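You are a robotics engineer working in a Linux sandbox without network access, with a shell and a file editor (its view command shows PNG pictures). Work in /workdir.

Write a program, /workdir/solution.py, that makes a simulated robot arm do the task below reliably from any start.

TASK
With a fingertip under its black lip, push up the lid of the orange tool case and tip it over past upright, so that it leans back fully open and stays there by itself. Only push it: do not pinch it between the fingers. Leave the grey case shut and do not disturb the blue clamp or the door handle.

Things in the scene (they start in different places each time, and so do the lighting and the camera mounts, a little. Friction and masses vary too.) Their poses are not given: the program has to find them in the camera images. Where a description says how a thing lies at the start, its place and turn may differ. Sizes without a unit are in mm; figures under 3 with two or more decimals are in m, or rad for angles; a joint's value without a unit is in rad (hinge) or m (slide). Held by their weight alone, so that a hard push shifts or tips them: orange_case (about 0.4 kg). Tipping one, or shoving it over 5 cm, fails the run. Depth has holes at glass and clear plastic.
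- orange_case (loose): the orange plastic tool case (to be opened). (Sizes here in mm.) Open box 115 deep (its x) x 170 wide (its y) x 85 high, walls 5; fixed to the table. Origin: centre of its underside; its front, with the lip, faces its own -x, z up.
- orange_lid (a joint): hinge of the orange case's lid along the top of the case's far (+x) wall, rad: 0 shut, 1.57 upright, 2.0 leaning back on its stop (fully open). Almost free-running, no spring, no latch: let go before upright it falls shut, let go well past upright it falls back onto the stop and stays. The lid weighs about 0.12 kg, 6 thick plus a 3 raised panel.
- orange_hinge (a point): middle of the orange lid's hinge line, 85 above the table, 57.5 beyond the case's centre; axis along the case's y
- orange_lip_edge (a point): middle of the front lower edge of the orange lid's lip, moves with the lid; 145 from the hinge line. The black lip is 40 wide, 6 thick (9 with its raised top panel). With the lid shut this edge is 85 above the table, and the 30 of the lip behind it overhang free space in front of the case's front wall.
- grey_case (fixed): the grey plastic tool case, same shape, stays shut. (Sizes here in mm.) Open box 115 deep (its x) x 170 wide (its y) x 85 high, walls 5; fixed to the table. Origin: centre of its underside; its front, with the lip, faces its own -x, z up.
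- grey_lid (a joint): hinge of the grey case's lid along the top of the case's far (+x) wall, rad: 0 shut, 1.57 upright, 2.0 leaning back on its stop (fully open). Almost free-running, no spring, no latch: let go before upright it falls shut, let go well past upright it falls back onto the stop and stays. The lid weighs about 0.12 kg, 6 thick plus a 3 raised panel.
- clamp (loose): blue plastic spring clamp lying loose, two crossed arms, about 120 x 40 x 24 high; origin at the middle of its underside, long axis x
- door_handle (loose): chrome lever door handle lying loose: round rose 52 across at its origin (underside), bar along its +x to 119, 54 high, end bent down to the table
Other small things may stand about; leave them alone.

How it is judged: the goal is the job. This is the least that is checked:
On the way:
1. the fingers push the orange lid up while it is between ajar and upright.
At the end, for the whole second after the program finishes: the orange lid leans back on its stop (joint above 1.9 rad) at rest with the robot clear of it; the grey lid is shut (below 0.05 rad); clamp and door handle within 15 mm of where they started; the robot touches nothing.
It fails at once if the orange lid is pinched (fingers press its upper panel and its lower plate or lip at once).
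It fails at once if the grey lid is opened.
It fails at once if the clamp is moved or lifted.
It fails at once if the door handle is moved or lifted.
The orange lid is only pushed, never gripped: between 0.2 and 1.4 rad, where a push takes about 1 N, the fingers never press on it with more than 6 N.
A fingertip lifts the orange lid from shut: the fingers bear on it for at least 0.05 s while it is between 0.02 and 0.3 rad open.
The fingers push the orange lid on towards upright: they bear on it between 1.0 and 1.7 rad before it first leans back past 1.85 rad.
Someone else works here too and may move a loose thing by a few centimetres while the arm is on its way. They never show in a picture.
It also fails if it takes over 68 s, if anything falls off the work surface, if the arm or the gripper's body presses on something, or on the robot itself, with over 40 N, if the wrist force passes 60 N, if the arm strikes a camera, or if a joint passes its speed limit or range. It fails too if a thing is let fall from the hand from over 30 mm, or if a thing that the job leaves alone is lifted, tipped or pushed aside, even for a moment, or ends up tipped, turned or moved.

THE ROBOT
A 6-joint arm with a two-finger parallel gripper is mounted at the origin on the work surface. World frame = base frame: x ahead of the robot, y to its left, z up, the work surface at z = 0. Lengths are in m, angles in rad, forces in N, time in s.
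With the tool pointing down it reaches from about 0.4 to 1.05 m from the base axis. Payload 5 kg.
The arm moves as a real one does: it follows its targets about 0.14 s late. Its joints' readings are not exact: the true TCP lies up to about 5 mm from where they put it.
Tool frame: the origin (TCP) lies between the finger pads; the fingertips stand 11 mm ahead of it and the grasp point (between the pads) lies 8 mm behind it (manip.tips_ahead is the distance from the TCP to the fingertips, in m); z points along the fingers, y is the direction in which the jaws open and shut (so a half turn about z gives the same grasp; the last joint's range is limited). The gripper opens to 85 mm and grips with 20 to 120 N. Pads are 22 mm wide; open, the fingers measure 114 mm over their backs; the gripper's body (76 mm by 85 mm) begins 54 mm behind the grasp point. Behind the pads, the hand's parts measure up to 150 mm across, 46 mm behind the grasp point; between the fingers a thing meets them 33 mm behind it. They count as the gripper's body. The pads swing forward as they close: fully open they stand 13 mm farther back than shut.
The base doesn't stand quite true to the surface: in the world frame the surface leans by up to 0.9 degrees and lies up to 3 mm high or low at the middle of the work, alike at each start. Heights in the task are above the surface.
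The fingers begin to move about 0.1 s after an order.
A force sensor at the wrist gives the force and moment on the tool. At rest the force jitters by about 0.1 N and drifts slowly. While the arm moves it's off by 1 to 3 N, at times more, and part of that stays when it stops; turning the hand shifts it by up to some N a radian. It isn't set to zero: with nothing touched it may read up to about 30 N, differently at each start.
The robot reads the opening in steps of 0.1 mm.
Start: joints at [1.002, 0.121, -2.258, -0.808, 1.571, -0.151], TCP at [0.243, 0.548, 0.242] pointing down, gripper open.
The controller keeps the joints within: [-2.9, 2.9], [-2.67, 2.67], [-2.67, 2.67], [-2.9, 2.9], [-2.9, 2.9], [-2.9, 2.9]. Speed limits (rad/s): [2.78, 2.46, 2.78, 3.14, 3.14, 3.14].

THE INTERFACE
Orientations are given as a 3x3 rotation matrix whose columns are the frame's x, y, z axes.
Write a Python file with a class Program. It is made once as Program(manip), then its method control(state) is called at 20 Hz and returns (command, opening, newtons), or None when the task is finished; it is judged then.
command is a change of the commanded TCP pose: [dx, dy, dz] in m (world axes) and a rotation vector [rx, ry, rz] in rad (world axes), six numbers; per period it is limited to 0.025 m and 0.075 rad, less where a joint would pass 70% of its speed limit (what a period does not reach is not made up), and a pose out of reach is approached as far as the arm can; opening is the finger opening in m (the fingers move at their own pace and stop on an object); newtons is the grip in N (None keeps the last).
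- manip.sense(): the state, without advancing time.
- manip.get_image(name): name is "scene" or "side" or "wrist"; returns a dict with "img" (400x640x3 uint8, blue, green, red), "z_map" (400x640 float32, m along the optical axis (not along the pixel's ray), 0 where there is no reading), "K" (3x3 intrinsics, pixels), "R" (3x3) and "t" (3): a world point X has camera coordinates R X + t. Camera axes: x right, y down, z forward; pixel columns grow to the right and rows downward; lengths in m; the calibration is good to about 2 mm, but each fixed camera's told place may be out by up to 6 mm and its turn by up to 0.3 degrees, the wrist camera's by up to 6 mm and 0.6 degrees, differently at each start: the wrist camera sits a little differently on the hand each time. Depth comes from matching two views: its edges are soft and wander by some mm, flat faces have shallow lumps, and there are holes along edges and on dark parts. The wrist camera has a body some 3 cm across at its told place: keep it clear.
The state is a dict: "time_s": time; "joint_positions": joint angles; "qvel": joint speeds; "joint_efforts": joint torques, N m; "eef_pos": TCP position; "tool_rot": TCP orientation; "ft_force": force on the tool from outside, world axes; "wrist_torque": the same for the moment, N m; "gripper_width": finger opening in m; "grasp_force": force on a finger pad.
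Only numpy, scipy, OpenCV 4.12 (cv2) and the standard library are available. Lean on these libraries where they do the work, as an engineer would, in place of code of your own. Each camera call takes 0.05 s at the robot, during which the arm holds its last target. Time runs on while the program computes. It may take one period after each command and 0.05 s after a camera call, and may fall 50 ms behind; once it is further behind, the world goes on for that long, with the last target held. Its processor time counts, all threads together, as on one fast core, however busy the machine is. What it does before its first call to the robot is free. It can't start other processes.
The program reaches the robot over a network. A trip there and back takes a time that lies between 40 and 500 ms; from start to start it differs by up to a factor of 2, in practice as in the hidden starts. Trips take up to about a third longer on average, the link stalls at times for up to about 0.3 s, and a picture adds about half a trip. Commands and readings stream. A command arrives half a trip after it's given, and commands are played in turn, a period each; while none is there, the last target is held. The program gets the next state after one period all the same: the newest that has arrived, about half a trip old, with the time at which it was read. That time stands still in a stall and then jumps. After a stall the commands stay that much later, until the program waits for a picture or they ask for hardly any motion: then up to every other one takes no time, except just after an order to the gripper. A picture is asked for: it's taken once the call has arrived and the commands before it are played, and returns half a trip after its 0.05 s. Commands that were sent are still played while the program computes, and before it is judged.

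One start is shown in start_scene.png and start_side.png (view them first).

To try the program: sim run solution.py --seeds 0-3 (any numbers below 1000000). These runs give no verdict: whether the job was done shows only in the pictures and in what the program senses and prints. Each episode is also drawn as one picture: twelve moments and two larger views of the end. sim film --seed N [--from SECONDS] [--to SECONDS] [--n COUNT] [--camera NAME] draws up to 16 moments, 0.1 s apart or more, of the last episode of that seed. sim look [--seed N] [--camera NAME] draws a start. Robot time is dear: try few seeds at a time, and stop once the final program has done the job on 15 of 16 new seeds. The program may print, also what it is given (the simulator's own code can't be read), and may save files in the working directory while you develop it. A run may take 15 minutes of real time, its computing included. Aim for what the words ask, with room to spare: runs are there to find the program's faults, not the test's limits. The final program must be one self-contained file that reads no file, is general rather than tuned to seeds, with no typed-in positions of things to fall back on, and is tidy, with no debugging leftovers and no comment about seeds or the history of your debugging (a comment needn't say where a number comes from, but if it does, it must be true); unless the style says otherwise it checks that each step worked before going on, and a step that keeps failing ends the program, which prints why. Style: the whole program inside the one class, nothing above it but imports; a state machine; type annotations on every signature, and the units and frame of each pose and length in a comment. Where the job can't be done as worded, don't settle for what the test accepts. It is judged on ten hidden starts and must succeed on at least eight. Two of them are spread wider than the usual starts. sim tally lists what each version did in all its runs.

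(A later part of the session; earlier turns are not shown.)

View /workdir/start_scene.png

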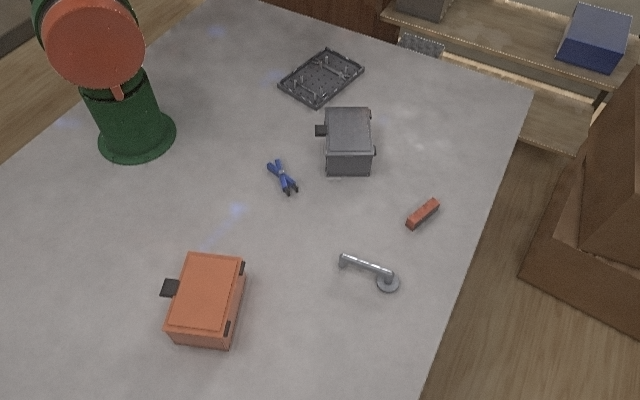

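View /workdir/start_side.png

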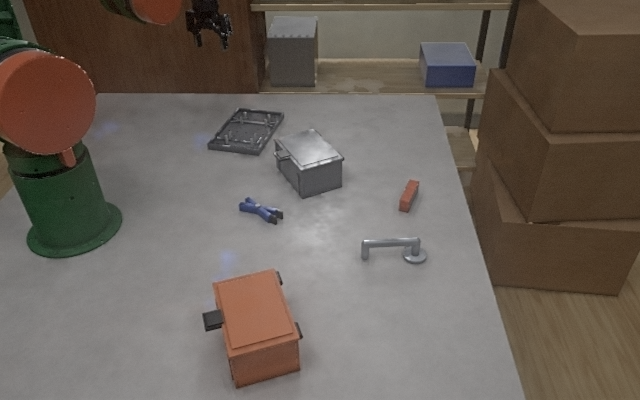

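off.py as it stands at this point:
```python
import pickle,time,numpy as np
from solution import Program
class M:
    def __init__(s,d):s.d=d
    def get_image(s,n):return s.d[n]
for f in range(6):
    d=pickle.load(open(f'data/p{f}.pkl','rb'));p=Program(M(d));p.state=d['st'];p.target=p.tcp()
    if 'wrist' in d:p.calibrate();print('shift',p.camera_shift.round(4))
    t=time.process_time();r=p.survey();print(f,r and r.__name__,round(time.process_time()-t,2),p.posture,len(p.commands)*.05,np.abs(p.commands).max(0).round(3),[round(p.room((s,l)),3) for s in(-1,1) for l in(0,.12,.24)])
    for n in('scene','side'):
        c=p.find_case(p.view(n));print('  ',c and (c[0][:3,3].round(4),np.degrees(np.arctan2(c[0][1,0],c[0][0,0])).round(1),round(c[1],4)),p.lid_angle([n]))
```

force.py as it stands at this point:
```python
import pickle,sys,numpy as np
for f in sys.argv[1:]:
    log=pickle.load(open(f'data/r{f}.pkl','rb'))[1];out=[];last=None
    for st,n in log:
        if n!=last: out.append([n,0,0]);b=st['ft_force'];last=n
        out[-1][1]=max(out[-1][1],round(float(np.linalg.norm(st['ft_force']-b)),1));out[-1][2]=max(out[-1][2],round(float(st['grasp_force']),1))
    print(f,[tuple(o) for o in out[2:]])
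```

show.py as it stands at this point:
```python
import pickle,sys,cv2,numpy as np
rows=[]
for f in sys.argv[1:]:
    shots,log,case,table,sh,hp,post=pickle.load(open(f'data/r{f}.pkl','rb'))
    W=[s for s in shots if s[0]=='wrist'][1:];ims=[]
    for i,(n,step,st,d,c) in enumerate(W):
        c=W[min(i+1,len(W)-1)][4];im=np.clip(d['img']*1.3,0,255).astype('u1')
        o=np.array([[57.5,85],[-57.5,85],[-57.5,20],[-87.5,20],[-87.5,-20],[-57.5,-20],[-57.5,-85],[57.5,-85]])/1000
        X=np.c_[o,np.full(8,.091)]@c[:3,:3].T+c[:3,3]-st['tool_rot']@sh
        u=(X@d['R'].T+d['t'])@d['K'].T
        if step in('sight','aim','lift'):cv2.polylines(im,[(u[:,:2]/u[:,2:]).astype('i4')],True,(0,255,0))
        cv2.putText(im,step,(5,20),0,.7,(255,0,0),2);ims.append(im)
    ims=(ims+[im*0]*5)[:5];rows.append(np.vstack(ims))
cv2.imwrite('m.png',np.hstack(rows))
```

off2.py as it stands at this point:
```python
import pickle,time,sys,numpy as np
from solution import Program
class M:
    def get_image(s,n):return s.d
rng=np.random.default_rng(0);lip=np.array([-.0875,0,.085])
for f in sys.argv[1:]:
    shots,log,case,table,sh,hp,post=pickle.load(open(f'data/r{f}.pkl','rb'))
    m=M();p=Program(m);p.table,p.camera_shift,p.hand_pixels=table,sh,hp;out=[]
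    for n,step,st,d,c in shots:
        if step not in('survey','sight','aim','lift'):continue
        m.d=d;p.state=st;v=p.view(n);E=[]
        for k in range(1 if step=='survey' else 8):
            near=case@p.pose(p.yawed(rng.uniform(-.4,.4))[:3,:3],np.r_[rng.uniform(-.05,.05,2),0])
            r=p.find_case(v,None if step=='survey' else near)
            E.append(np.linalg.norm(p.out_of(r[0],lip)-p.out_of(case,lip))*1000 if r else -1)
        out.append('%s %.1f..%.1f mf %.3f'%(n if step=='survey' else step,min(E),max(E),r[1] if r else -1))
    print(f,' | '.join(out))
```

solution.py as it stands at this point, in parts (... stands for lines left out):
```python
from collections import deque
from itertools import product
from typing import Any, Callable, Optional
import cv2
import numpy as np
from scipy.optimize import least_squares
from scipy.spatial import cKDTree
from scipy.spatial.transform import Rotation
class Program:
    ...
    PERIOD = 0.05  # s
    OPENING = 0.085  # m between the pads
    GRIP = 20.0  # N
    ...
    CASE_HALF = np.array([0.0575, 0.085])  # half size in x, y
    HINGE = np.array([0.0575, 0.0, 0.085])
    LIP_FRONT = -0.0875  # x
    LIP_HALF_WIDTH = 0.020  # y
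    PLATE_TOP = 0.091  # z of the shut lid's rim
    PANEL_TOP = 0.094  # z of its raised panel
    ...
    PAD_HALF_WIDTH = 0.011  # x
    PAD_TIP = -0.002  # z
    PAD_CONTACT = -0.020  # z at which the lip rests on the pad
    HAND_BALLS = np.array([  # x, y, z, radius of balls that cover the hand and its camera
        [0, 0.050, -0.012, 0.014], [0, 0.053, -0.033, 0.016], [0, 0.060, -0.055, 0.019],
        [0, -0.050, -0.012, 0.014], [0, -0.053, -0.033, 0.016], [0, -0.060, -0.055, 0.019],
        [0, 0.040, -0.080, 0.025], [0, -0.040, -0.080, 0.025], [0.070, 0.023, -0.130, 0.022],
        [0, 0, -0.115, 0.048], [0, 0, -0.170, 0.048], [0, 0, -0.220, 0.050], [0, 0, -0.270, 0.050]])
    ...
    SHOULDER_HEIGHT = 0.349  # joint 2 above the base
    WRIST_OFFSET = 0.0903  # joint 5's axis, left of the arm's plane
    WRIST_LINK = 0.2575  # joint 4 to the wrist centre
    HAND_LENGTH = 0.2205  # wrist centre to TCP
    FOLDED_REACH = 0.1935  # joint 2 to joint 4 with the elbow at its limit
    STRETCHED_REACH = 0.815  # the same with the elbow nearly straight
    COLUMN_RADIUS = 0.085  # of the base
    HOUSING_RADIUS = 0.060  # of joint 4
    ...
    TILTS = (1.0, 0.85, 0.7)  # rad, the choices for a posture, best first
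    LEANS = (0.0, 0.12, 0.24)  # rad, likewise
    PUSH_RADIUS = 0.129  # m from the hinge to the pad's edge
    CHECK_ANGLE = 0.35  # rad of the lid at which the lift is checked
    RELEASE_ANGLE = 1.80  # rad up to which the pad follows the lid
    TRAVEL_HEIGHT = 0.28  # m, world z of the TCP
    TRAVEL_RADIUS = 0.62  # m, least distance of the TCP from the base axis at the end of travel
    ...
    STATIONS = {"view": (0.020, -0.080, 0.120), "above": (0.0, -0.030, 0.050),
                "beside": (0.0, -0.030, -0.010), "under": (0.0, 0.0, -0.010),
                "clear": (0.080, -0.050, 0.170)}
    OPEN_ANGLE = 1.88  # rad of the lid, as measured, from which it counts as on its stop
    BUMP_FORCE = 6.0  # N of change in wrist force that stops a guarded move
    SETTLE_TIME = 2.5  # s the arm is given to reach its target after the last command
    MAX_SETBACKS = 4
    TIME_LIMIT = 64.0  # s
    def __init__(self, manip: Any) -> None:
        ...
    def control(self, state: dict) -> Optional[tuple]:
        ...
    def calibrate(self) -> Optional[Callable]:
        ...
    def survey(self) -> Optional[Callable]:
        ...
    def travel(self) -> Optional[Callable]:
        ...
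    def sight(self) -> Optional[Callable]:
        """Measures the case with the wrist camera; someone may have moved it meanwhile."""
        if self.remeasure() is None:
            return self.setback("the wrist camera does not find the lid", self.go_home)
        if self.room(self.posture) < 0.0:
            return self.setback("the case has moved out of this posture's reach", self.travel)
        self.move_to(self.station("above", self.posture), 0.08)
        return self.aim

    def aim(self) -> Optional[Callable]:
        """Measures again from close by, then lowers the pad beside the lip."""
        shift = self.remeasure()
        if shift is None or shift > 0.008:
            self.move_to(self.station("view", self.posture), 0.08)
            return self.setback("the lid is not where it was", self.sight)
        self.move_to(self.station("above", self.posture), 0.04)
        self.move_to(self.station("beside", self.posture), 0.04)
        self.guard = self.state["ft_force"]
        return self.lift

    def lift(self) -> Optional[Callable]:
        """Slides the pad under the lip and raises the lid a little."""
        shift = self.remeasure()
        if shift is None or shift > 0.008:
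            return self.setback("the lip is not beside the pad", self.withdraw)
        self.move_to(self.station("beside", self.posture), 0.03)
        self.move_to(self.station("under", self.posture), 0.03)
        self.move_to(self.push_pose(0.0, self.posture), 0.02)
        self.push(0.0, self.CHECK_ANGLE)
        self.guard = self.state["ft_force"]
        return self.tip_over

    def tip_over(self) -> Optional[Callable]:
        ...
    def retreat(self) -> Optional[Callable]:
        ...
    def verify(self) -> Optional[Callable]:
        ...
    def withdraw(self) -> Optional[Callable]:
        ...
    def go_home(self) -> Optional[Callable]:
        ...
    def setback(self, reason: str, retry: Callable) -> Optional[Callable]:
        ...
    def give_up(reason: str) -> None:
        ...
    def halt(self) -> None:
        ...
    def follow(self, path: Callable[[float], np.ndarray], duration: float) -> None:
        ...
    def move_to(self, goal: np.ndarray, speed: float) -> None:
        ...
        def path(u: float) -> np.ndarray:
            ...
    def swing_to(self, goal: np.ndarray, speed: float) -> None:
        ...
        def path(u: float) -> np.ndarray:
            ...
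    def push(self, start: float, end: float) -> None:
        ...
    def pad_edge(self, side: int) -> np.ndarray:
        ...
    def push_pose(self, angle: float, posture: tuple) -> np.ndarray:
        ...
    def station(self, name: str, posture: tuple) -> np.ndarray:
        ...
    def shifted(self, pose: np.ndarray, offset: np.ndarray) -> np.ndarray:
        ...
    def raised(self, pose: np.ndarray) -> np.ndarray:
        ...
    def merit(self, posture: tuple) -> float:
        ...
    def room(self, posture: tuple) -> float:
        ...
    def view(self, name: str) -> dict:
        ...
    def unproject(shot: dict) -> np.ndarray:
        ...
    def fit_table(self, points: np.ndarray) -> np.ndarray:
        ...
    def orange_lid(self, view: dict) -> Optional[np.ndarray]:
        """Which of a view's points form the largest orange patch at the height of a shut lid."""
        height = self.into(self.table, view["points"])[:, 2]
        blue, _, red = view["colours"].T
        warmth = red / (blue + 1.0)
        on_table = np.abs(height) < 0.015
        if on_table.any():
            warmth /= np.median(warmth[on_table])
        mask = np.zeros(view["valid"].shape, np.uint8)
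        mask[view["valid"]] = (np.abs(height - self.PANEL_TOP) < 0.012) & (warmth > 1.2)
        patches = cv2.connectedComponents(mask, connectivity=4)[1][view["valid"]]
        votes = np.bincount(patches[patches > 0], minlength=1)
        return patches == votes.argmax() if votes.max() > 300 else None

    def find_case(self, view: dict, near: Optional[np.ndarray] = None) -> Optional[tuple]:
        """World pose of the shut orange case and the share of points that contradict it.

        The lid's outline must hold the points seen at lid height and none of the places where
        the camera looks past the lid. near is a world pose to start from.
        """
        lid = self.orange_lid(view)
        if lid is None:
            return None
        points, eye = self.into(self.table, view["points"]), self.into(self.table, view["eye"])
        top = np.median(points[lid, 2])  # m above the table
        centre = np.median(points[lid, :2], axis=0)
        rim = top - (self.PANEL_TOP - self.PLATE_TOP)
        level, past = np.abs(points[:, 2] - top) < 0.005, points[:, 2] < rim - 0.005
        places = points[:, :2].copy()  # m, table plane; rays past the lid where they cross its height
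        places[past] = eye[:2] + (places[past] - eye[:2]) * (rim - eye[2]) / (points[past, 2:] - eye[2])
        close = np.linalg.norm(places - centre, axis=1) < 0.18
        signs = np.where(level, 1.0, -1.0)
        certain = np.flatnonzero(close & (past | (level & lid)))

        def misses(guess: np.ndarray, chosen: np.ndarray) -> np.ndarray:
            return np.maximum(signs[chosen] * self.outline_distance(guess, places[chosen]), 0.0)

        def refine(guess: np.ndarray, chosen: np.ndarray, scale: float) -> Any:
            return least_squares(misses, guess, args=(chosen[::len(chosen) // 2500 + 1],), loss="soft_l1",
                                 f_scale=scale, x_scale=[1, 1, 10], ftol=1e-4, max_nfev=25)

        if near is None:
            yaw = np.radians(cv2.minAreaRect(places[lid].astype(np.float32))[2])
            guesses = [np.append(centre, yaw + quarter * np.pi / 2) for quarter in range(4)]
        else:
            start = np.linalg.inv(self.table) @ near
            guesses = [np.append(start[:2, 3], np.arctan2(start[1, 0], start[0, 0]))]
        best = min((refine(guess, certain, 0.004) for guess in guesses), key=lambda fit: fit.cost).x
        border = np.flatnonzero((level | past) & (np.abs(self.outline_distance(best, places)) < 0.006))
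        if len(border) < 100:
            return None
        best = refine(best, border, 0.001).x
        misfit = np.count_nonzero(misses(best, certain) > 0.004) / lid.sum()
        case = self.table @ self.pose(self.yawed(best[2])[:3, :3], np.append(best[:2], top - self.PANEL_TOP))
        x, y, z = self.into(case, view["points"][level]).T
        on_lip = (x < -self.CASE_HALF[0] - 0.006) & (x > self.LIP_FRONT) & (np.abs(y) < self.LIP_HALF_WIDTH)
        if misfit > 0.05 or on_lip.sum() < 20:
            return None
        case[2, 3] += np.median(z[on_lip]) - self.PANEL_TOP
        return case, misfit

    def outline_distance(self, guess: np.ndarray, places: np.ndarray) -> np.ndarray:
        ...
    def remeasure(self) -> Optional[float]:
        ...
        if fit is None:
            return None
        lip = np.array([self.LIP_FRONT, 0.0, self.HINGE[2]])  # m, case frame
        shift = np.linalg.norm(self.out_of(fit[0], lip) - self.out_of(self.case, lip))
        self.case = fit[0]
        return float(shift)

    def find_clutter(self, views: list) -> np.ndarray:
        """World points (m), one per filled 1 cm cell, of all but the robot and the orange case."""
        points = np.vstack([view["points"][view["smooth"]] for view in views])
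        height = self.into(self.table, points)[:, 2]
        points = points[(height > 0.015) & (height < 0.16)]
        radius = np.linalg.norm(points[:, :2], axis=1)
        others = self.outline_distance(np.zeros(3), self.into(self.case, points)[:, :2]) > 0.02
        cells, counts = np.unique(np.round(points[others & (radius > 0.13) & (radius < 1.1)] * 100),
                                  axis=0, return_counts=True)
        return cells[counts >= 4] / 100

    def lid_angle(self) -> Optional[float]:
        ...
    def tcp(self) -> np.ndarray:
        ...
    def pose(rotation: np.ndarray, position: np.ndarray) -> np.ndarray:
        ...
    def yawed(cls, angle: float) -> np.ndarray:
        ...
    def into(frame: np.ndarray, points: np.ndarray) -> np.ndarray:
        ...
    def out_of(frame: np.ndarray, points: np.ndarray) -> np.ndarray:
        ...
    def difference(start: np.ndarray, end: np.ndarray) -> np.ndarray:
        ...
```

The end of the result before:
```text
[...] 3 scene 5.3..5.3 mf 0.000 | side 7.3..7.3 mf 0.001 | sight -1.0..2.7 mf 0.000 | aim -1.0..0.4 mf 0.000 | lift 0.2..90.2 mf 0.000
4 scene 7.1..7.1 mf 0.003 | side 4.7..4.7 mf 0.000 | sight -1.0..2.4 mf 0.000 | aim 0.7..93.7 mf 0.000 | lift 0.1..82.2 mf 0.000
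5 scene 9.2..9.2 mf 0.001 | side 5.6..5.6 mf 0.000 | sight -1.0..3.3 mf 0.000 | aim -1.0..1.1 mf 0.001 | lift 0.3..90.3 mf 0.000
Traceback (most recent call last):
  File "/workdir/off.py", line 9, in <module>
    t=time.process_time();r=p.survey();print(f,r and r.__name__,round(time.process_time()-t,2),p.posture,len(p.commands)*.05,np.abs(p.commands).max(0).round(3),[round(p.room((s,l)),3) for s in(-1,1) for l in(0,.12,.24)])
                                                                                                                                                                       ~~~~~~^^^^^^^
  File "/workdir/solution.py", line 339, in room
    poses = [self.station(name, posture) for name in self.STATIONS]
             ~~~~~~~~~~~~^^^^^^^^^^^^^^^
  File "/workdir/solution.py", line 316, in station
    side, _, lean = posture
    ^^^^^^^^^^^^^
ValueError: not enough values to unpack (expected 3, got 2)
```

```bash
cd /workdir; python3 - <<'E'
s=open('solution.py').read()
def rep(a,b):
    global s
    assert s.count(a)==1,a
    s=s.replace(a,b)
def between(a,b,new):
    global s
    i=s.index(a);j=s.index(b,i);s=s[:i]+new+s[j:]
between('        if near is None:','        border =','''        if near is None:
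            yaws = np.radians(cv2.minAreaRect(places[lid].astype(np.float32))[2]) + np.arange(4) * np.pi / 2
            guesses = [np.append(centre, yaw) for yaw in yaws]
        else:
            start = np.linalg.inv(self.table) @ near
            yaws = np.arctan2(start[1, 0], start[0, 0]) + np.array([0.0, -0.3, 0.3])
            guesses = [np.append(place, yaw) for place in (start[:2, 3], centre) for yaw in yaws]
        best = min((refine(guess, certain, 0.004) for guess in guesses), key=lambda fit: fit.cost).x
''')
between('        x, y, z = self.into(case, view','        return case, misfit','''        x, y = ((places - best[:2]) @ self.yawed(best[2])[:2, :2]).T  # m, case frame
        lip = (x < -self.CASE_HALF[0] - 0.006) & (x > self.LIP_FRONT) & (np.abs(y) < self.LIP_HALF_WIDTH)
        if misfit > 0.02 or np.count_nonzero(lip & level) < max(20, 2 * np.count_nonzero(lip & past)):
            return None
        case[2, 3] += np.median(self.into(case, view["points"][lip & level])[:, 2]) - self.PANEL_TOP
''')
rep("x_scale=[1, 1, 10], ftol=1e-4, max_nfev=25","x_scale=[0.01, 0.01, 0.1], ftol=1e-4, max_nfev=30")
open('solution.py','w').write(s)
E
sed -i 's/,\[round(p.room.*\])$/)/' off.py; OMP_NUM_THREADS=1 python3 off.py | sed 's/np.float64//g' | cut -c1-70;  time OMP_NUM_THREADS=1 python3 off2.py 0 1 2 3 4 5
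```

```text
shift [0.0025 0.0049 0.0013]
0 sight 0.3 (1, 1.0, 0.0) 4.65 [0.012 0.018 0.011 0.016 0.018 0.014]
0 scene 5.1..5.1 mf 0.000 | side 4.0..4.0 mf 0.000 | sight 2.7..2.7 mf 0.000 | aim 1.0..1.0 mf 0.000 | lift 0.3..0.5 mf 0.001
1 scene 10.8..10.8 mf 0.001 | side 7.9..7.9 mf 0.000 | sight 1.6..1.6 mf 0.000 | aim 0.9..1.1 mf 0.000 | lift 0.3..0.3 mf 0.000
2 scene 6.5..6.5 mf 0.000 | side 5.3..5.3 mf 0.000 | sight 3.0..3.0 mf 0.000 | aim 1.2..1.2 mf 0.000 | lift 0.3..0.3 mf 0.000
3 scene 5.3..5.3 mf 0.000 | side 7.3..7.3 mf 0.001 | sight 2.7..2.7 mf 0.000 | aim 0.3..0.3 mf 0.000 | lift 0.2..0.6 mf 0.000
4 scene 7.1..7.1 mf 0.003 | side 4.7..4.7 mf 0.000 | sight 2.4..2.4 mf 0.000 | aim 0.7..0.7 mf 0.000 | lift 0.1..0.1 mf 0.000
5 scene 9.2..9.2 mf 0.001 | side 5.6..5.6 mf 0.000 | sight 3.3..3.3 mf 0.000 | aim 0.8..0.9 mf 0.001 | lift 0.3..0.4 mf 0.000
Traceback (most recent call last):
  File "/workdir/off.py", line 11, in <module>
    c=p.find_case(p.view(n));print('  ',c and (c[0][:3,3].round(4),np.degrees(np.arctan2(c[0][1,0],c[0][0,0])).round(1),round(c[1],4)),p.lid_angle([n]))
                                                                                                                                       ~~~~~~~~~~~^^^^^
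TypeError: Program.lid_angle() takes 1 positional argument but 2 were given

real	0m23.628s
user	0m23.152s
sys	0m0.661s
```

```bash
cd /workdir; sed -i 's/,p.lid_angle(\[n\]))/)/' off.py; OMP_NUM_THREADS=1 python3 off.py | sed 's/np.float64//g' | cut -c1-70
mk(){ cat solution.py tail.txt > $1; cat >> $1 <<E
    once=True
    def merit(s,p): return super().merit(p)+(1 if p==$2 else 0)
$3
E
}
mk fa.py "(1,0.7,0.0)" "    def travel(s):
        if s.once: s.once=False; s.case=s.case@s.pose(s.yawed(.2)[:3,:3],np.array([.035,-.03,0]))
        return super().travel()"
mk fb.py "(-1,0.7,0.0)" "    def tip_over(s):
        r=super().tip_over()
        if s.once: s.once=False; s.t0=s.state['time_s']+2.5
        return r
    t0=1e9
    _c=control
    def control(s,st):
        if st['time_s']>s.t0: s.t0=1e9; st=dict(st,ft_force=st['ft_force']+10)
        return s._c(st)"
mk fc.py "(-1,1.0,0.24)" "    def remeasure(s):
        r=super().remeasure()
        if s.once and s.step.__name__=='lift': s.once=False; s.case=s.case@s.pose(np.eye(3),np.array([-.03,0,0]))
        return r"
mk fd.py "(1,1.0,0.24)" "    def remeasure(s):
        if s.once: s.once=False; return None
        return super().remeasure()"
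sim run fa.py --seeds 3; sim run fb.py --seeds 2; sim run fc.py --seeds 6; sim run fd.py --seeds 7;python3 force.py 6 7 8 9; python3 show.py 6 7 8 9; python3 -c "
import cv2;cv2.imwrite('m.png',cv2.resize(cv2.imread('m.png'),None,fx=.7,fy=.7,interpolation=cv2.INTER_AREA))"
```

View /workdir/m.png

```text
shift [0.0025 0.0049 0.0013]
0 sight 0.36 (1, 1.0, 0.0) 4.65 [0.012 0.018 0.011 0.016 0.018 0.014]
   (array([ 0.5233, -0.1182, -0.0061]), (32.7), (0.0003))
   (array([ 0.5223, -0.1207, -0.0055]), (31.3), (0.0))
shift [ 0.0036 -0.0006  0.0022]
1 sight 0.37 (-1, 1.0, 0.0) 3.2 [0.011 0.012 0.011 0.027 0.014 0.042]
   (array([0.6019, 0.0973, 0.0076]), (-22.1), (0.0007))
   (array([6.01e-01, 9.57e-02, 4.00e-04]), (-21.6), (0.0))
2 sight 0.34 (1, 1.0, 0.0) 4.9 [0.012 0.018 0.011 0.017 0.016 0.019]
   (array([ 0.5163, -0.1423, -0.0023]), (13.5), (0.0))
   (array([ 0.5134, -0.1401,  0.0016]), (12.8), (0.0))
3 sight 0.24 (1, 1.0, 0.0) 5.4 [0.011 0.018 0.011 0.017 0.012 0.027]
   (array([ 0.4929, -0.2274, -0.0015]), (-19.6), (0.0008))
   (array([ 0.4879, -0.2278,  0.002 ]), (-19.2), (0.0014))
4 sight 0.27 (-1, 1.0, 0.0) 3.1 [0.008 0.007 0.011 0.026 0.017 0.034]
   (array([0.5654, 0.27  , 0.003 ]), (-2.8), (0.0024))
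   None
5 sight 0.4 (1, 1.0, 0.0) 4.6000000000000005 [0.011 0.018 0.012 0.015 
   (array([ 0.529 , -0.1843, -0.0031]), (52.0), (0.0))
   (array([ 0.5231, -0.1792, -0.0092]), (51.7), (0.0))
seed 3: ran (25.32 s, 0.42 s of it while the program computed)
  peaks (forces smoothed over 0.04 s; joint_speed as a share of its limit): {'wrist_N': 2.09, 'joint_speed': 0.21}
  printed:
      0.0 calibrate case [0 0 0] yaw 0.0 (1, 1.0, 0.0) q [ 1.    0.12 -2.26 -0.81  1.57 -0.15]
      0.3 survey    case [ 648 -255   -6] yaw 27.7 (1, 0.7, 0.0) q [ 1.    0.12 -2.26 -0.81  1.57 -0.15]
      7.2 sight     case [ 605 -230   -6] yaw 16.6 (1, 0.7, 0.0) q [-0.7   0.61 -1.34  0.3   1.82 -1.27]
      9.7 aim       case [ 603 -231   -7] yaw 17.0 (1, 0.7, 0.0) q [-0.74  0.41 -1.86 -0.07  1.91 -1.14]
     12.2 lift      case [ 603 -232   -7] yaw 16.6 (1, 0.7, 0.0) q [-0.74  0.52 -1.89 -0.2   1.91 -1.15]
          lid 0.300205483585241
     16.0 tip_over  case [ 603 -232   -7] yaw 16.6 (1, 0.7, 0.0) q [-0.71  0.39 -1.92 -0.11  1.93 -1.12]
     21.8 retreat   case [ 603 -232   -7] yaw 16.6 (1, 0.7, 0.0) q [-0.48  0.65 -1.23  0.45  1.84 -0.74]
          lid 2.0183109873265392
    Done: the lid leans back at 2.02 rad.
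     23.6 verify    case [ 603 -232   -7] yaw 16.6 (1, 0.7, 0.0) q [-0.67  0.41 -1.55  0.23  1.95 -1.08]
    qmax [1.01 0.65 2.26 0.81 1.95 1.27] camshift [-0.2  0.9  2.9]
seed 3 drawn, picture: /workdir/pics/film_14_3.png
1 run
seed 2: ran (40.44 s, 0.51 s of it while the program computed)
  peaks (forces smoothed over 0.04 s; joint_speed as a share of its limit): {'wrist_N': 2.29, 'joint_speed': 0.22}
  printed:
      0.0 calibrate case [0 0 0] yaw 0.0 (1, 1.0, 0.0) q [ 1.    0.12 -2.26 -0.81  1.57 -0.15]
      0.3 survey    case [634 169   3] yaw -23.7 (-1, 0.7, 0.0) q [ 1.    0.12 -2.26 -0.81  1.57 -0.15]
      5.0 sight     case [631 172  -2] yaw -23.0 (-1, 0.7, 0.0) q [ 0.39  0.42 -1.67  0.02  1.12  0.92]
      6.8 aim       case [629 171  -2] yaw -23.0 (-1, 0.7, 0.0) q [ 0.37  0.42 -1.91 -0.23  1.1   0.89]
      9.1 lift      case [629 171  -2] yaw -23.1 (-1, 0.7, 0.0) q [ 0.37  0.53 -1.94 -0.37  1.11  0.89]
          lid 0.3433571546137075
     12.8 tip_over  case [629 171  -2] yaw -23.1 (-1, 0.7, 0.0) q [ 0.33  0.4  -1.98 -0.29  1.09  0.86]
    Trying again: the hand bumped into something.
     15.3 retreat   case [629 171  -2] yaw -23.1 (-1, 0.7, 0.0) q [ 0.28  0.37 -1.83 -0.09  1.11  0.77]
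          lid 0.9366299536811188
     15.8 withdraw  case [629 171  -2] yaw -23.1 (-1, 0.7, 0.0) q [ 0.26  0.39 -1.77 -0.03  1.13  0.74]
     23.1 sight     case [630 170  -2] yaw -21.3 (-1, 0.7, 0.0) q [ 0.4   0.41 -1.7   0.    1.12  0.92]
     25.0 aim       case [628 170  -2] yaw -22.0 (-1, 0.7, 0.0) q [ 0.37  0.41 -1.93 -0.26  1.09  0.86]
     27.4 lift      case [628 170  -2] yaw -22.1 (-1, 0.7, 0.0) q [ 0.37  0.52 -1.95 -0.39  1.1   0.88]
          lid 0.3364684942168202
     31.0 tip_over  case [628 170  -2] yaw -22.1 (-1, 0.7, 0.0) q [ 0.33  0.39 -1.99 -0.31  1.08  0.84]
     36.8 retreat   case [628 170  -2] yaw -22.1 (-1, 0.7, 0.0) q [ 0.15  0.63 -1.29  0.33  1.17  0.53]
          lid 2.0098850442667784
    Done: the lid leans back at 2.01 rad.
     38.8 verify    case [628 170  -2] yaw -22.1 (-1, 0.7, 0.0) q [ 0.31  0.38 -1.63  0.05  1.07  0.82]
    qmax [1.01 0.63 2.26 0.81 1.57 0.92] camshift [ 4.4  0.3 -0.7]
seed 2 drawn, picture: /workdir/pics/film_15_2.png
1 run
seed 6: ran (35.52 s, 0.21 s of it while the program computed)
  peaks (forces smoothed over 0.04 s; joint_speed as a share of its limit): {'wrist_N': 2.24, 'joint_speed': 0.22}
  printed:
      0.0 calibrate case [0 0 0] yaw 0.0 (1, 1.0, 0.0) q [ 1.    0.12 -2.26 -0.81  1.57 -0.15]
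      0.3 survey    case [635 106   3] yaw 1.9 (-1, 1.0, 0.24) q [ 1.    0.12 -2.26 -0.81  1.57 -0.15]
      4.5 sight     case [626 108  -3] yaw 1.8 (-1, 1.0, 0.24) q [ 0.39  0.35 -1.82  0.06  0.74  0.52]
      6.5 aim       case [627 107  -2] yaw 2.1 (-1, 1.0, 0.24) q [ 0.34  0.39 -2.03 -0.24  0.72  0.46]
      9.0 lift      case [597 107  -2] yaw 2.7 (-1, 1.0, 0.24) q [ 0.34  0.52 -2.05 -0.39  0.71  0.45]
          lid -0.00270472351415027
    Trying again: the lid did not come up with the pad.
     13.7 tip_over  case [597 107  -2] yaw 2.7 (-1, 1.0, 0.24) q [ 0.3   0.34 -2.16 -0.37  0.69  0.39]
          lid -0.0030119972160096153
     14.1 withdraw  case [597 107  -2] yaw 2.7 (-1, 1.0, 0.24) q [ 0.3   0.34 -2.16 -0.37  0.69  0.39]
     17.6 sight     case [626 108  -3] yaw 1.8 (-1, 1.0, 0.24) q [ 0.42  0.28 -1.92  0.03  0.75  0.53]
     19.4 aim       case [627 107  -2] yaw 2.1 (-1, 1.0, 0.24) q [ 0.34  0.39 -2.03 -0.24  0.71  0.46]
     22.0 lift      case [627 107  -2] yaw 2.7 (-1, 1.0, 0.24) q [ 0.34  0.52 -2.05 -0.39  0.71  0.45]
          lid 0.3402352475803251
     25.9 tip_over  case [627 107  -2] yaw 2.7 (-1, 1.0, 0.24) q [ 0.29  0.39 -2.09 -0.36  0.68  0.38]
     31.8 retreat   case [627 107  -2] yaw 2.7 (-1, 1.0, 0.24) q [ 0.23  0.69 -1.26  0.43  0.7   0.22]
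          lid 2.017473714375745
    Done: the lid leans back at 2.02 rad.
     33.8 verify    case [627 107  -2] yaw 2.7 (-1, 1.0, 0.24) q [ 0.33  0.36 -1.72  0.08  0.7   0.43]
    qmax [1.01 0.69 2.26 0.81 1.57 0.53] camshift [ 0.5 -0.7  3.9]
seed 6 drawn, picture: /workdir/pics/film_16_6.png
1 run
seed 7: ran (60.52 s, 1.48 s of it while the program computed)
  peaks (forces smoothed over 0.04 s; joint_speed as a share of its limit): {'wrist_N': 2.23, 'joint_speed': 0.7}
  printed:
      0.0 calibrate case [0 0 0] yaw 0.0 (1, 1.0, 0.0) q [ 1.    0.12 -2.26 -0.81  1.57 -0.15]
      0.2 survey    case [589 -67   0] yaw 0.5 (1, 1.0, 0.24) q [ 1.    0.12 -2.26 -0.81  1.57 -0.15]
    Trying again: the wrist camera does not find the lid.
      6.1 sight     case [589 -67   0] yaw 0.5 (1, 1.0, 0.24) q [-0.65  0.3  -1.8   0.36  2.2  -0.83]
      6.2 go_home   case [589 -67   0] yaw 0.5 (1, 1.0, 0.24) q [-0.65  0.3  -1.8   0.36  2.2  -0.83]
     10.5 survey    case [592 -66  -2] yaw 0.8 (1, 1.0, 0.24) q [ 1.01  0.09 -2.17 -0.69  1.57 -0.15]
     16.2 sight     case [592 -64  -2] yaw 1.2 (1, 1.0, 0.24) q [-0.65  0.31 -1.79  0.36  2.2  -0.83]
     18.2 aim       case [591 -64  -3] yaw 1.0 (1, 1.0, 0.24) q [-0.6   0.32 -1.99  0.12  2.23 -0.8 ]
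    Trying again: the lip is not beside the pad.
     20.5 lift      case [612 -87  -2] yaw -79.5 (1, 1.0, 0.24) q [-0.6   0.44 -2.03 -0.03  2.24 -0.79]
     21.0 withdraw  case [612 -87  -2] yaw -79.5 (1, 1.0, 0.24) q [-0.6   0.44 -2.03 -0.03  2.24 -0.79]
    Trying again: the arm did not reach its target.
     28.0 sight     case [612 -87  -2] yaw -79.5 (1, 1.0, 0.24) q [-0.56  1.1  -2.49 -2.74  2.35  1.2 ]
     28.1 withdraw  case [612 -87  -2] yaw -79.5 (1, 1.0, 0.24) q [-0.56  1.1  -2.49 -2.74  2.35  1.2 ]
    Trying again: the wrist camera does not find the lid.
     31.5 sight     case [612 -87  -2] yaw -79.5 (1, 1.0, 0.24) q [-0.52  1.12 -2.47 -2.82  2.28  1.31]
     31.9 go_home   case [612 -87  -2] yaw -79.5 (1, 1.0, 0.24) q [-0.52  1.12 -2.47 -2.82  2.28  1.31]
     36.8 survey    case [589 -67  -1] yaw 1.1 (1, 1.0, 0.24) q [ 1.01  0.09 -2.17 -0.69  1.57 -0.15]
     42.5 sight     case [592 -64  -2] yaw 1.3 (1, 1.0, 0.24) q [-0.65  0.31 -1.79  0.36  2.2  -0.84]
     44.6 aim       case [591 -64  -3] yaw 1.2 (1, 1.0, 0.24) q [-0.6   0.33 -1.99  0.12  2.23 -0.8 ]
     47.1 lift      case [589 -65  -4] yaw 0.9 (1, 1.0, 0.24) q [-0.6   0.44 -2.03 -0.03  2.23 -0.8 ]
          lid 0.34519607202472224
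     51.0 tip_over  case [589 -65  -4] yaw 0.9 (1, 1.0, 0.24) q [-0.55  0.31 -2.03  0.07  2.27 -0.75]
     56.9 retreat   case [589 -65  -4] yaw 0.9 (1, 1.0, 0.24) q [-0.41  0.66 -1.24  0.66  2.26 -0.46]
          lid 2.017278809812569
    Done: the lid leans back at 2.02 rad.
     58.8 verify    case [589 -65  -4] yaw 0.9 (1, 1.0, 0.24) q [-0.56  0.33 -1.65  0.43  2.27 -0.76]
    qmax [1.01 1.13 2.67 2.82 2.59 1.37] camshift [0.1 2.6 1.4]
seed 7 drawn, picture: /workdir/pics/film_17_7.png
1 run
6 [('sight', 3.3, 0), ('aim', 1.3, 0), ('lift', 0.8, 0), ('tip_over', 1.7, 0.5), ('retreat', 2.0, 0.4), ('verify', 1.5, 0)]
7 [('sight', 2.9, 0), ('aim', 1.0, 0), ('lift', 0.9, 0), ('tip_over', 1.3, 0.4), ('retreat', 18.0, 0.4), ('withdraw', 1.7, 0.4), ('sight', 2.0, 0.4), ('aim', 1.2, 0), ('lift', 1.1, 0), ('tip_over', 1.6, 0.4), ('retreat', 1.9, 0.5), ('verify', 2.0, 0)]
8 [('sight', 2.3, 0), ('aim', 1.2, 0), ('lift', 0.7, 0), ('tip_over', 1.2, 0), ('withdraw', 0, 0), ('sight', 1.5, 0), ('aim', 1.6, 0), ('lift', 0.9, 0), ('tip_over', 1.3, 0.2), ('retreat', 1.4, 0.3), ('verify', 2.0, 0)]
9 [('sight', 3.0, 0), ('go_home', 0, 0), ('survey', 3.0, 0), ('sight', 2.5, 0), ('aim', 1.3, 0), ('lift', 1.1, 0), ('withdraw', 0, 0), ('sight', 1.4, 0), ('withdraw', 0, 0), ('sight', 1.4, 0), ('go_home', 0, 0), ('survey', 2.3, 0), ('sight', 2.8, 0), ('aim', 1.8, 0), ('lift', 1.1, 0), ('tip_over', 1.3, 0.3), ('retreat', 1.5, 0.3), ('verify', 1.3, 0)]
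```

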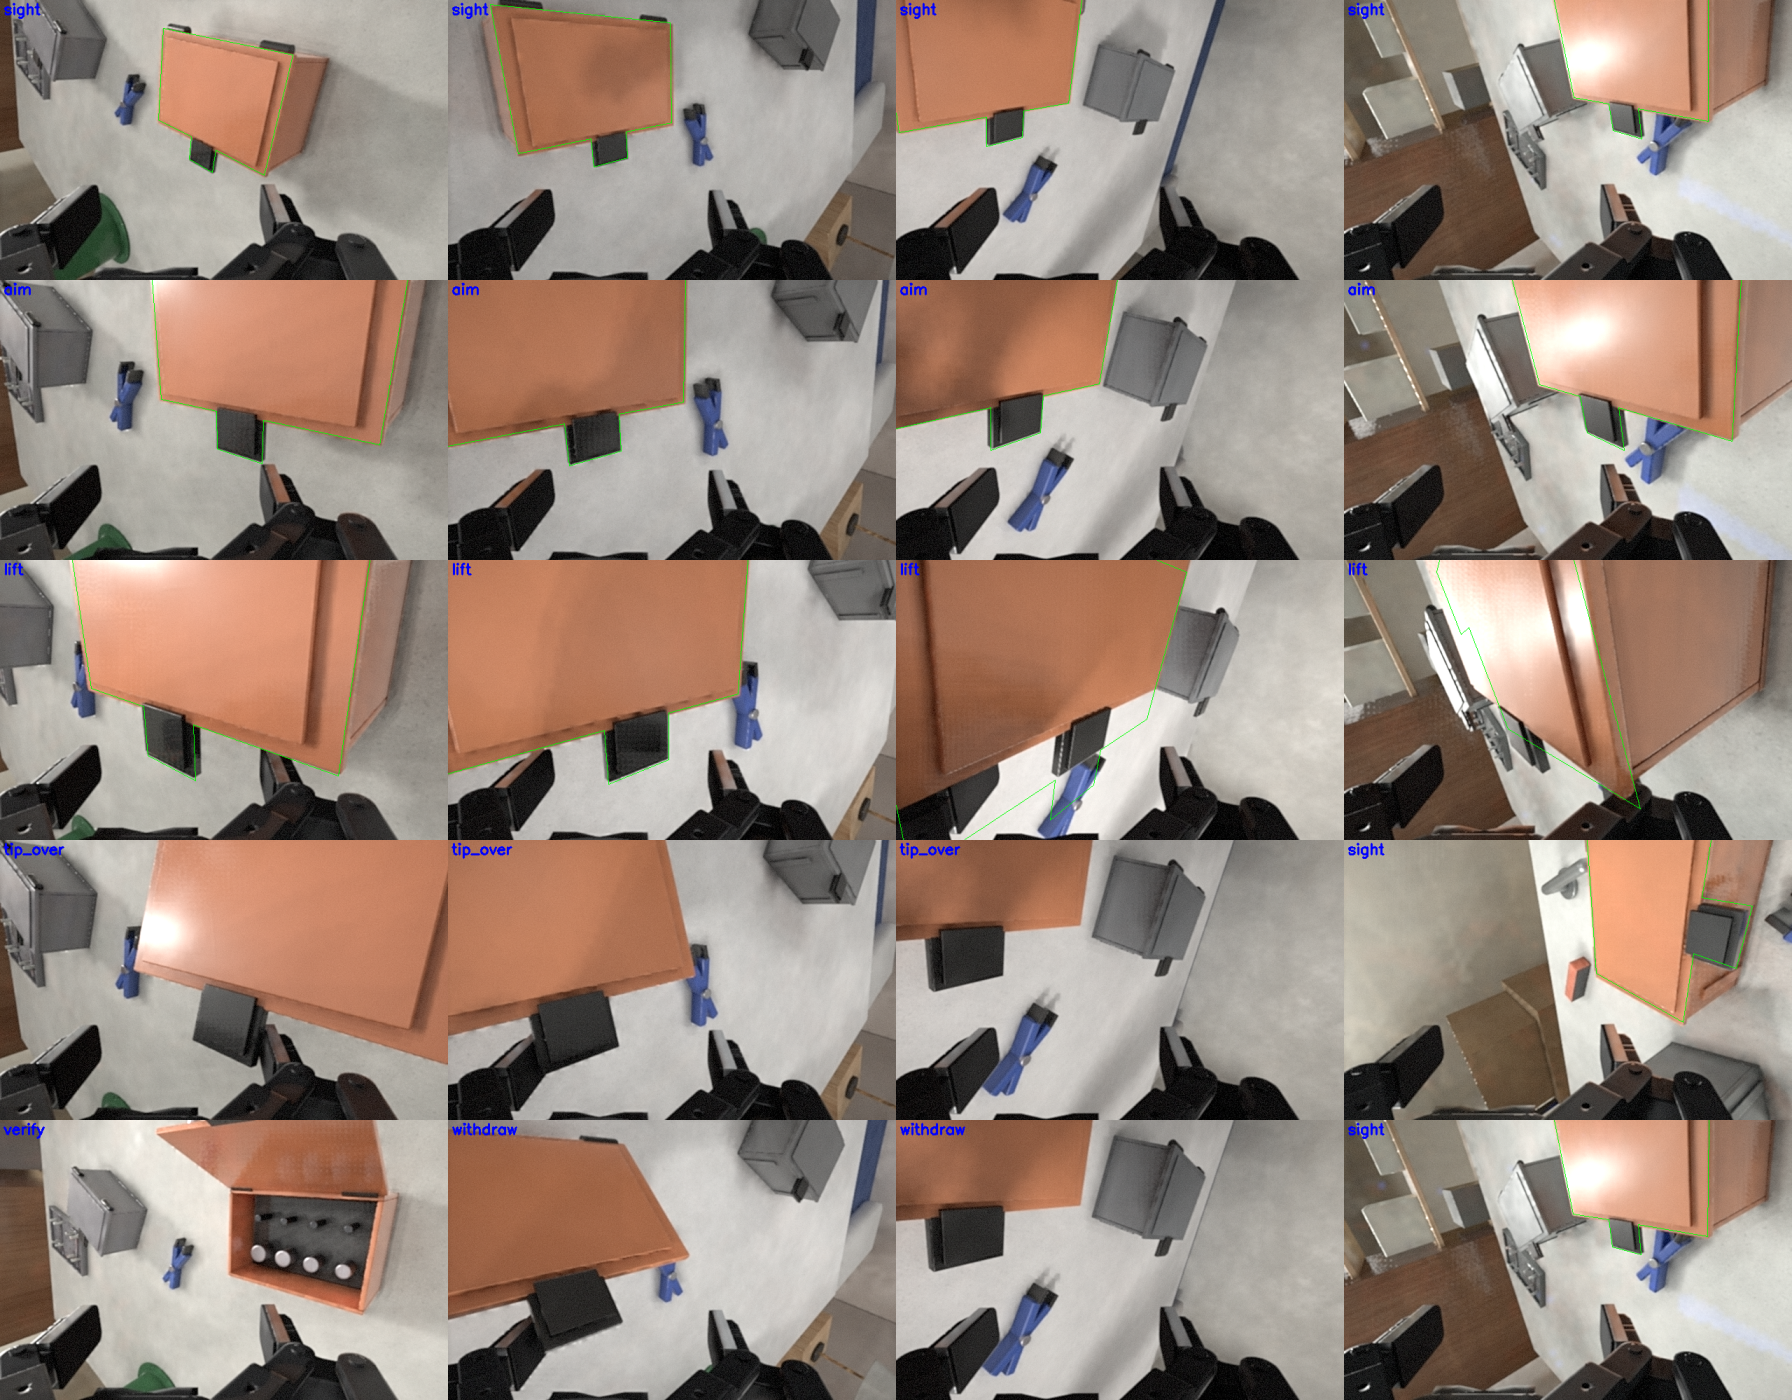

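```bash
cd /workdir; python3 - <<'E'
s=open('solution.py').read()
def rep(a,b):
    global s
    assert s.count(a)==1,a
    s=s.replace(a,b)
def between(a,b,new):
    global s
    i=s.index(a);j=s.index(b,i);s=s[:i]+new+s[j:]
rep('"""Which of a view\'s points form the largest orange patch at the height of a shut lid."""','"""Which of a view\'s points form the level patch at lid height with the most orange on it."""')
between('        mask = np.zeros(view','    def find_case','''        orange = (np.abs(height - self.PANEL_TOP) < 0.015) & (warmth > 1.2)
        if orange.sum() < 200:
            return None
        mask = np.zeros(view["valid"].shape, np.uint8)
        mask[view["valid"]] = (np.abs(height - np.median(height[orange])) < 0.006) & view["smooth"]
        patches = cv2.connectedComponents(mask, connectivity=4)[1][view["valid"]]
        votes = np.bincount(patches[orange & (patches > 0)], minlength=1)
        return patches == votes.argmax() if votes.max() >= 200 else None

''')
rep("near: Optional[np.ndarray] = None) ->","near: Optional[np.ndarray] = None, search: bool = False) ->")
rep("near is a world pose to start from.","near is a world pose to start from; with search, other\n        starts around it are tried as well.")
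between("            yaws = np.arctan2(start","        best = min(",'''            yaw = np.arctan2(start[1, 0], start[0, 0])
            guesses = [np.append(start[:2, 3], yaw)]
            if search:
                guesses += [np.append(place, yaw + turn) for place in (start[:2, 3], centre) for turn in (-0.3, 0.3)]
                guesses += [np.append(centre, yaw)]
''')
between('    def remeasure','    def find_clutter','''    def remeasure(self, search: bool) -> bool:
        """Updates the case's pose from the wrist camera, unless the change is past belief.

        With search the case may have been moved; without, it must be nearly where it was.
        """
        fit = self.find_case(self.view("wrist"), self.case, search)
        if fit is None:
            return False
        most_shift, most_turn = (0.10, 0.6) if search else (0.008, 0.08)  # m, rad
        change = self.difference(self.case, fit[0])
        if np.linalg.norm(change[:3]) > most_shift or np.linalg.norm(change[3:]) > most_turn:
            return False
        self.case = fit[0]
        return True

''')
rep("if self.remeasure() is None:","if not self.remeasure(search=True):")
s=s.replace("        shift = self.remeasure()\n        if shift is None or shift > 0.008:","        if not self.remeasure(search=False):")
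open('solution.py','w').write(s)
E
sed -i "s/r=p.find_case(v,None if step=='survey' else near)/near=near if step=='sight' else case@p.pose(p.yawed(rng.uniform(-.03,.03))[:3,:3],np.r_[rng.uniform(-.005,.005,2),0]);r=p.find_case(v,None if step=='survey' else near,step=='sight')/" off2.py
OMP_NUM_THREADS=1 python3 off.py | sed 's/np.float64//g' | cut -c1-70;  OMP_NUM_THREADS=1 python3 off2.py 0 1 2 3 4 5 6 7 8 9
```

```text
shift [0.0025 0.0049 0.0013]
0 sight 0.31 (1, 1.0, 0.0) 4.65 [0.012 0.018 0.011 0.016 0.018 0.014]
   (array([ 0.5234, -0.1182, -0.0061]), (32.6), (0.0003))
   (array([ 0.5223, -0.1209, -0.0055]), (31.3), (0.0))
shift [ 0.0036 -0.0006  0.0022]
1 sight 0.24 (-1, 1.0, 0.0) 3.2 [0.011 0.012 0.011 0.027 0.014 0.042]
   (array([0.6019, 0.097 , 0.0076]), (-22.1), (0.0004))
   (array([6.012e-01, 9.570e-02, 4.000e-04]), (-21.7), (0.0))
2 sight 0.29 (1, 1.0, 0.0) 4.9 [0.012 0.018 0.011 0.017 0.016 0.019]
   (array([ 0.5164, -0.1424, -0.0023]), (13.4), (0.0))
   (array([ 0.5134, -0.1404,  0.0016]), (12.6), (0.0))
3 sight 0.3 (1, 1.0, 0.0) 5.4 [0.011 0.018 0.011 0.017 0.012 0.027]
   (array([ 0.4929, -0.2274, -0.0015]), (-19.5), (0.0003))
   (array([ 0.4879, -0.228 ,  0.002 ]), (-19.3), (0.0015))
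4 sight 0.34 (-1, 1.0, 0.0) 3.1 [0.008 0.007 0.011 0.026 0.017 0.034]
   (array([0.5654, 0.2697, 0.003 ]), (-2.8), (0.0024))
   None
5 sight 0.28 (1, 1.0, 0.0) 4.65 [0.011 0.018 0.011 0.015 0.019 0.007]
   (array([ 0.5291, -0.1846, -0.0031]), (51.9), (0.0005))
   (array([ 0.5231, -0.1792, -0.0092]), (51.7), (0.0))
0 scene 5.2..5.2 mf 0.000 | side 4.4..4.4 mf 0.000 | sight 2.7..2.7 mf 0.000 | aim 1.0..1.0 mf 0.000 | lift 0.4..0.6 mf 0.000
1 scene 10.8..10.8 mf 0.001 | side 8.2..8.2 mf 0.001 | sight 1.6..1.6 mf 0.000 | aim 1.0..1.0 mf 0.000 | lift 0.2..0.2 mf 0.000
2 scene 6.6..6.6 mf 0.000 | side 5.4..5.4 mf 0.000 | sight 3.2..3.2 mf 0.000 | aim 1.4..1.4 mf 0.000 | lift 0.3..0.4 mf 0.000
3 scene 5.2..5.2 mf 0.000 | side 7.5..7.5 mf 0.000 | sight 2.6..2.6 mf 0.000 | aim 0.5..0.5 mf 0.000 | lift 0.2..0.4 mf 0.000
4 scene 7.2..7.2 mf 0.002 | side 4.7..4.7 mf 0.000 | sight 2.5..2.5 mf 0.000 | aim 0.6..0.6 mf 0.000 | lift 0.1..0.1 mf 0.000
5 scene 9.3..9.3 mf 0.001 | side 5.6..5.6 mf 0.000 | sight 3.3..3.3 mf 0.000 | aim 0.8..0.8 mf 0.000 | lift 0.4..0.7 mf 0.000
6 scene 5.0..5.0 mf 0.000 | side 4.7..4.7 mf 0.000 | sight 3.1..3.4 mf 0.001 | aim 0.3..0.3 mf 0.000 | lift 0.4..0.4 mf 0.000
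7 scene 8.6..8.6 mf 0.000 | side 10.1..10.1 mf 0.004 | sight 4.5..4.5 mf 0.000 | aim 3.4..3.4 mf 0.000 | lift 3.4..3.4 mf 0.000 | sight 1.4..1.4 mf 0.000 | aim 0.3..0.3 mf 0.000 | lift 0.1..0.1 mf 0.000
8 scene 8.5..8.5 mf 0.002 | side 9.2..9.2 mf 0.000 | sight 2.4..2.4 mf 0.000 | aim 0.7..0.7 mf 0.000 | lift 0.2..0.2 mf 0.000 | sight 2.1..2.1 mf 0.000 | aim 0.5..0.5 mf 0.000 | lift 0.9..0.9 mf 0.000
9 scene 3.2..3.2 mf 0.001 | side 3.7..3.7 mf 0.000 | scene 3.5..3.5 mf 0.000 | side 3.0..3.0 mf 0.000 | sight 2.8..2.8 mf 0.000 | aim 2.0..2.2 mf 0.000 | lift 0.7..1.3 mf 0.000 | sight 2.5..2.5 mf 0.000 | scene 3.4..3.4 mf 0.001 | side 3.5..3.5 mf 0.000 | sight 3.0..3.0 mf 0.000 | aim 2.1..2.1 mf 0.000 | lift 0.8..1.7 mf 0.000
```

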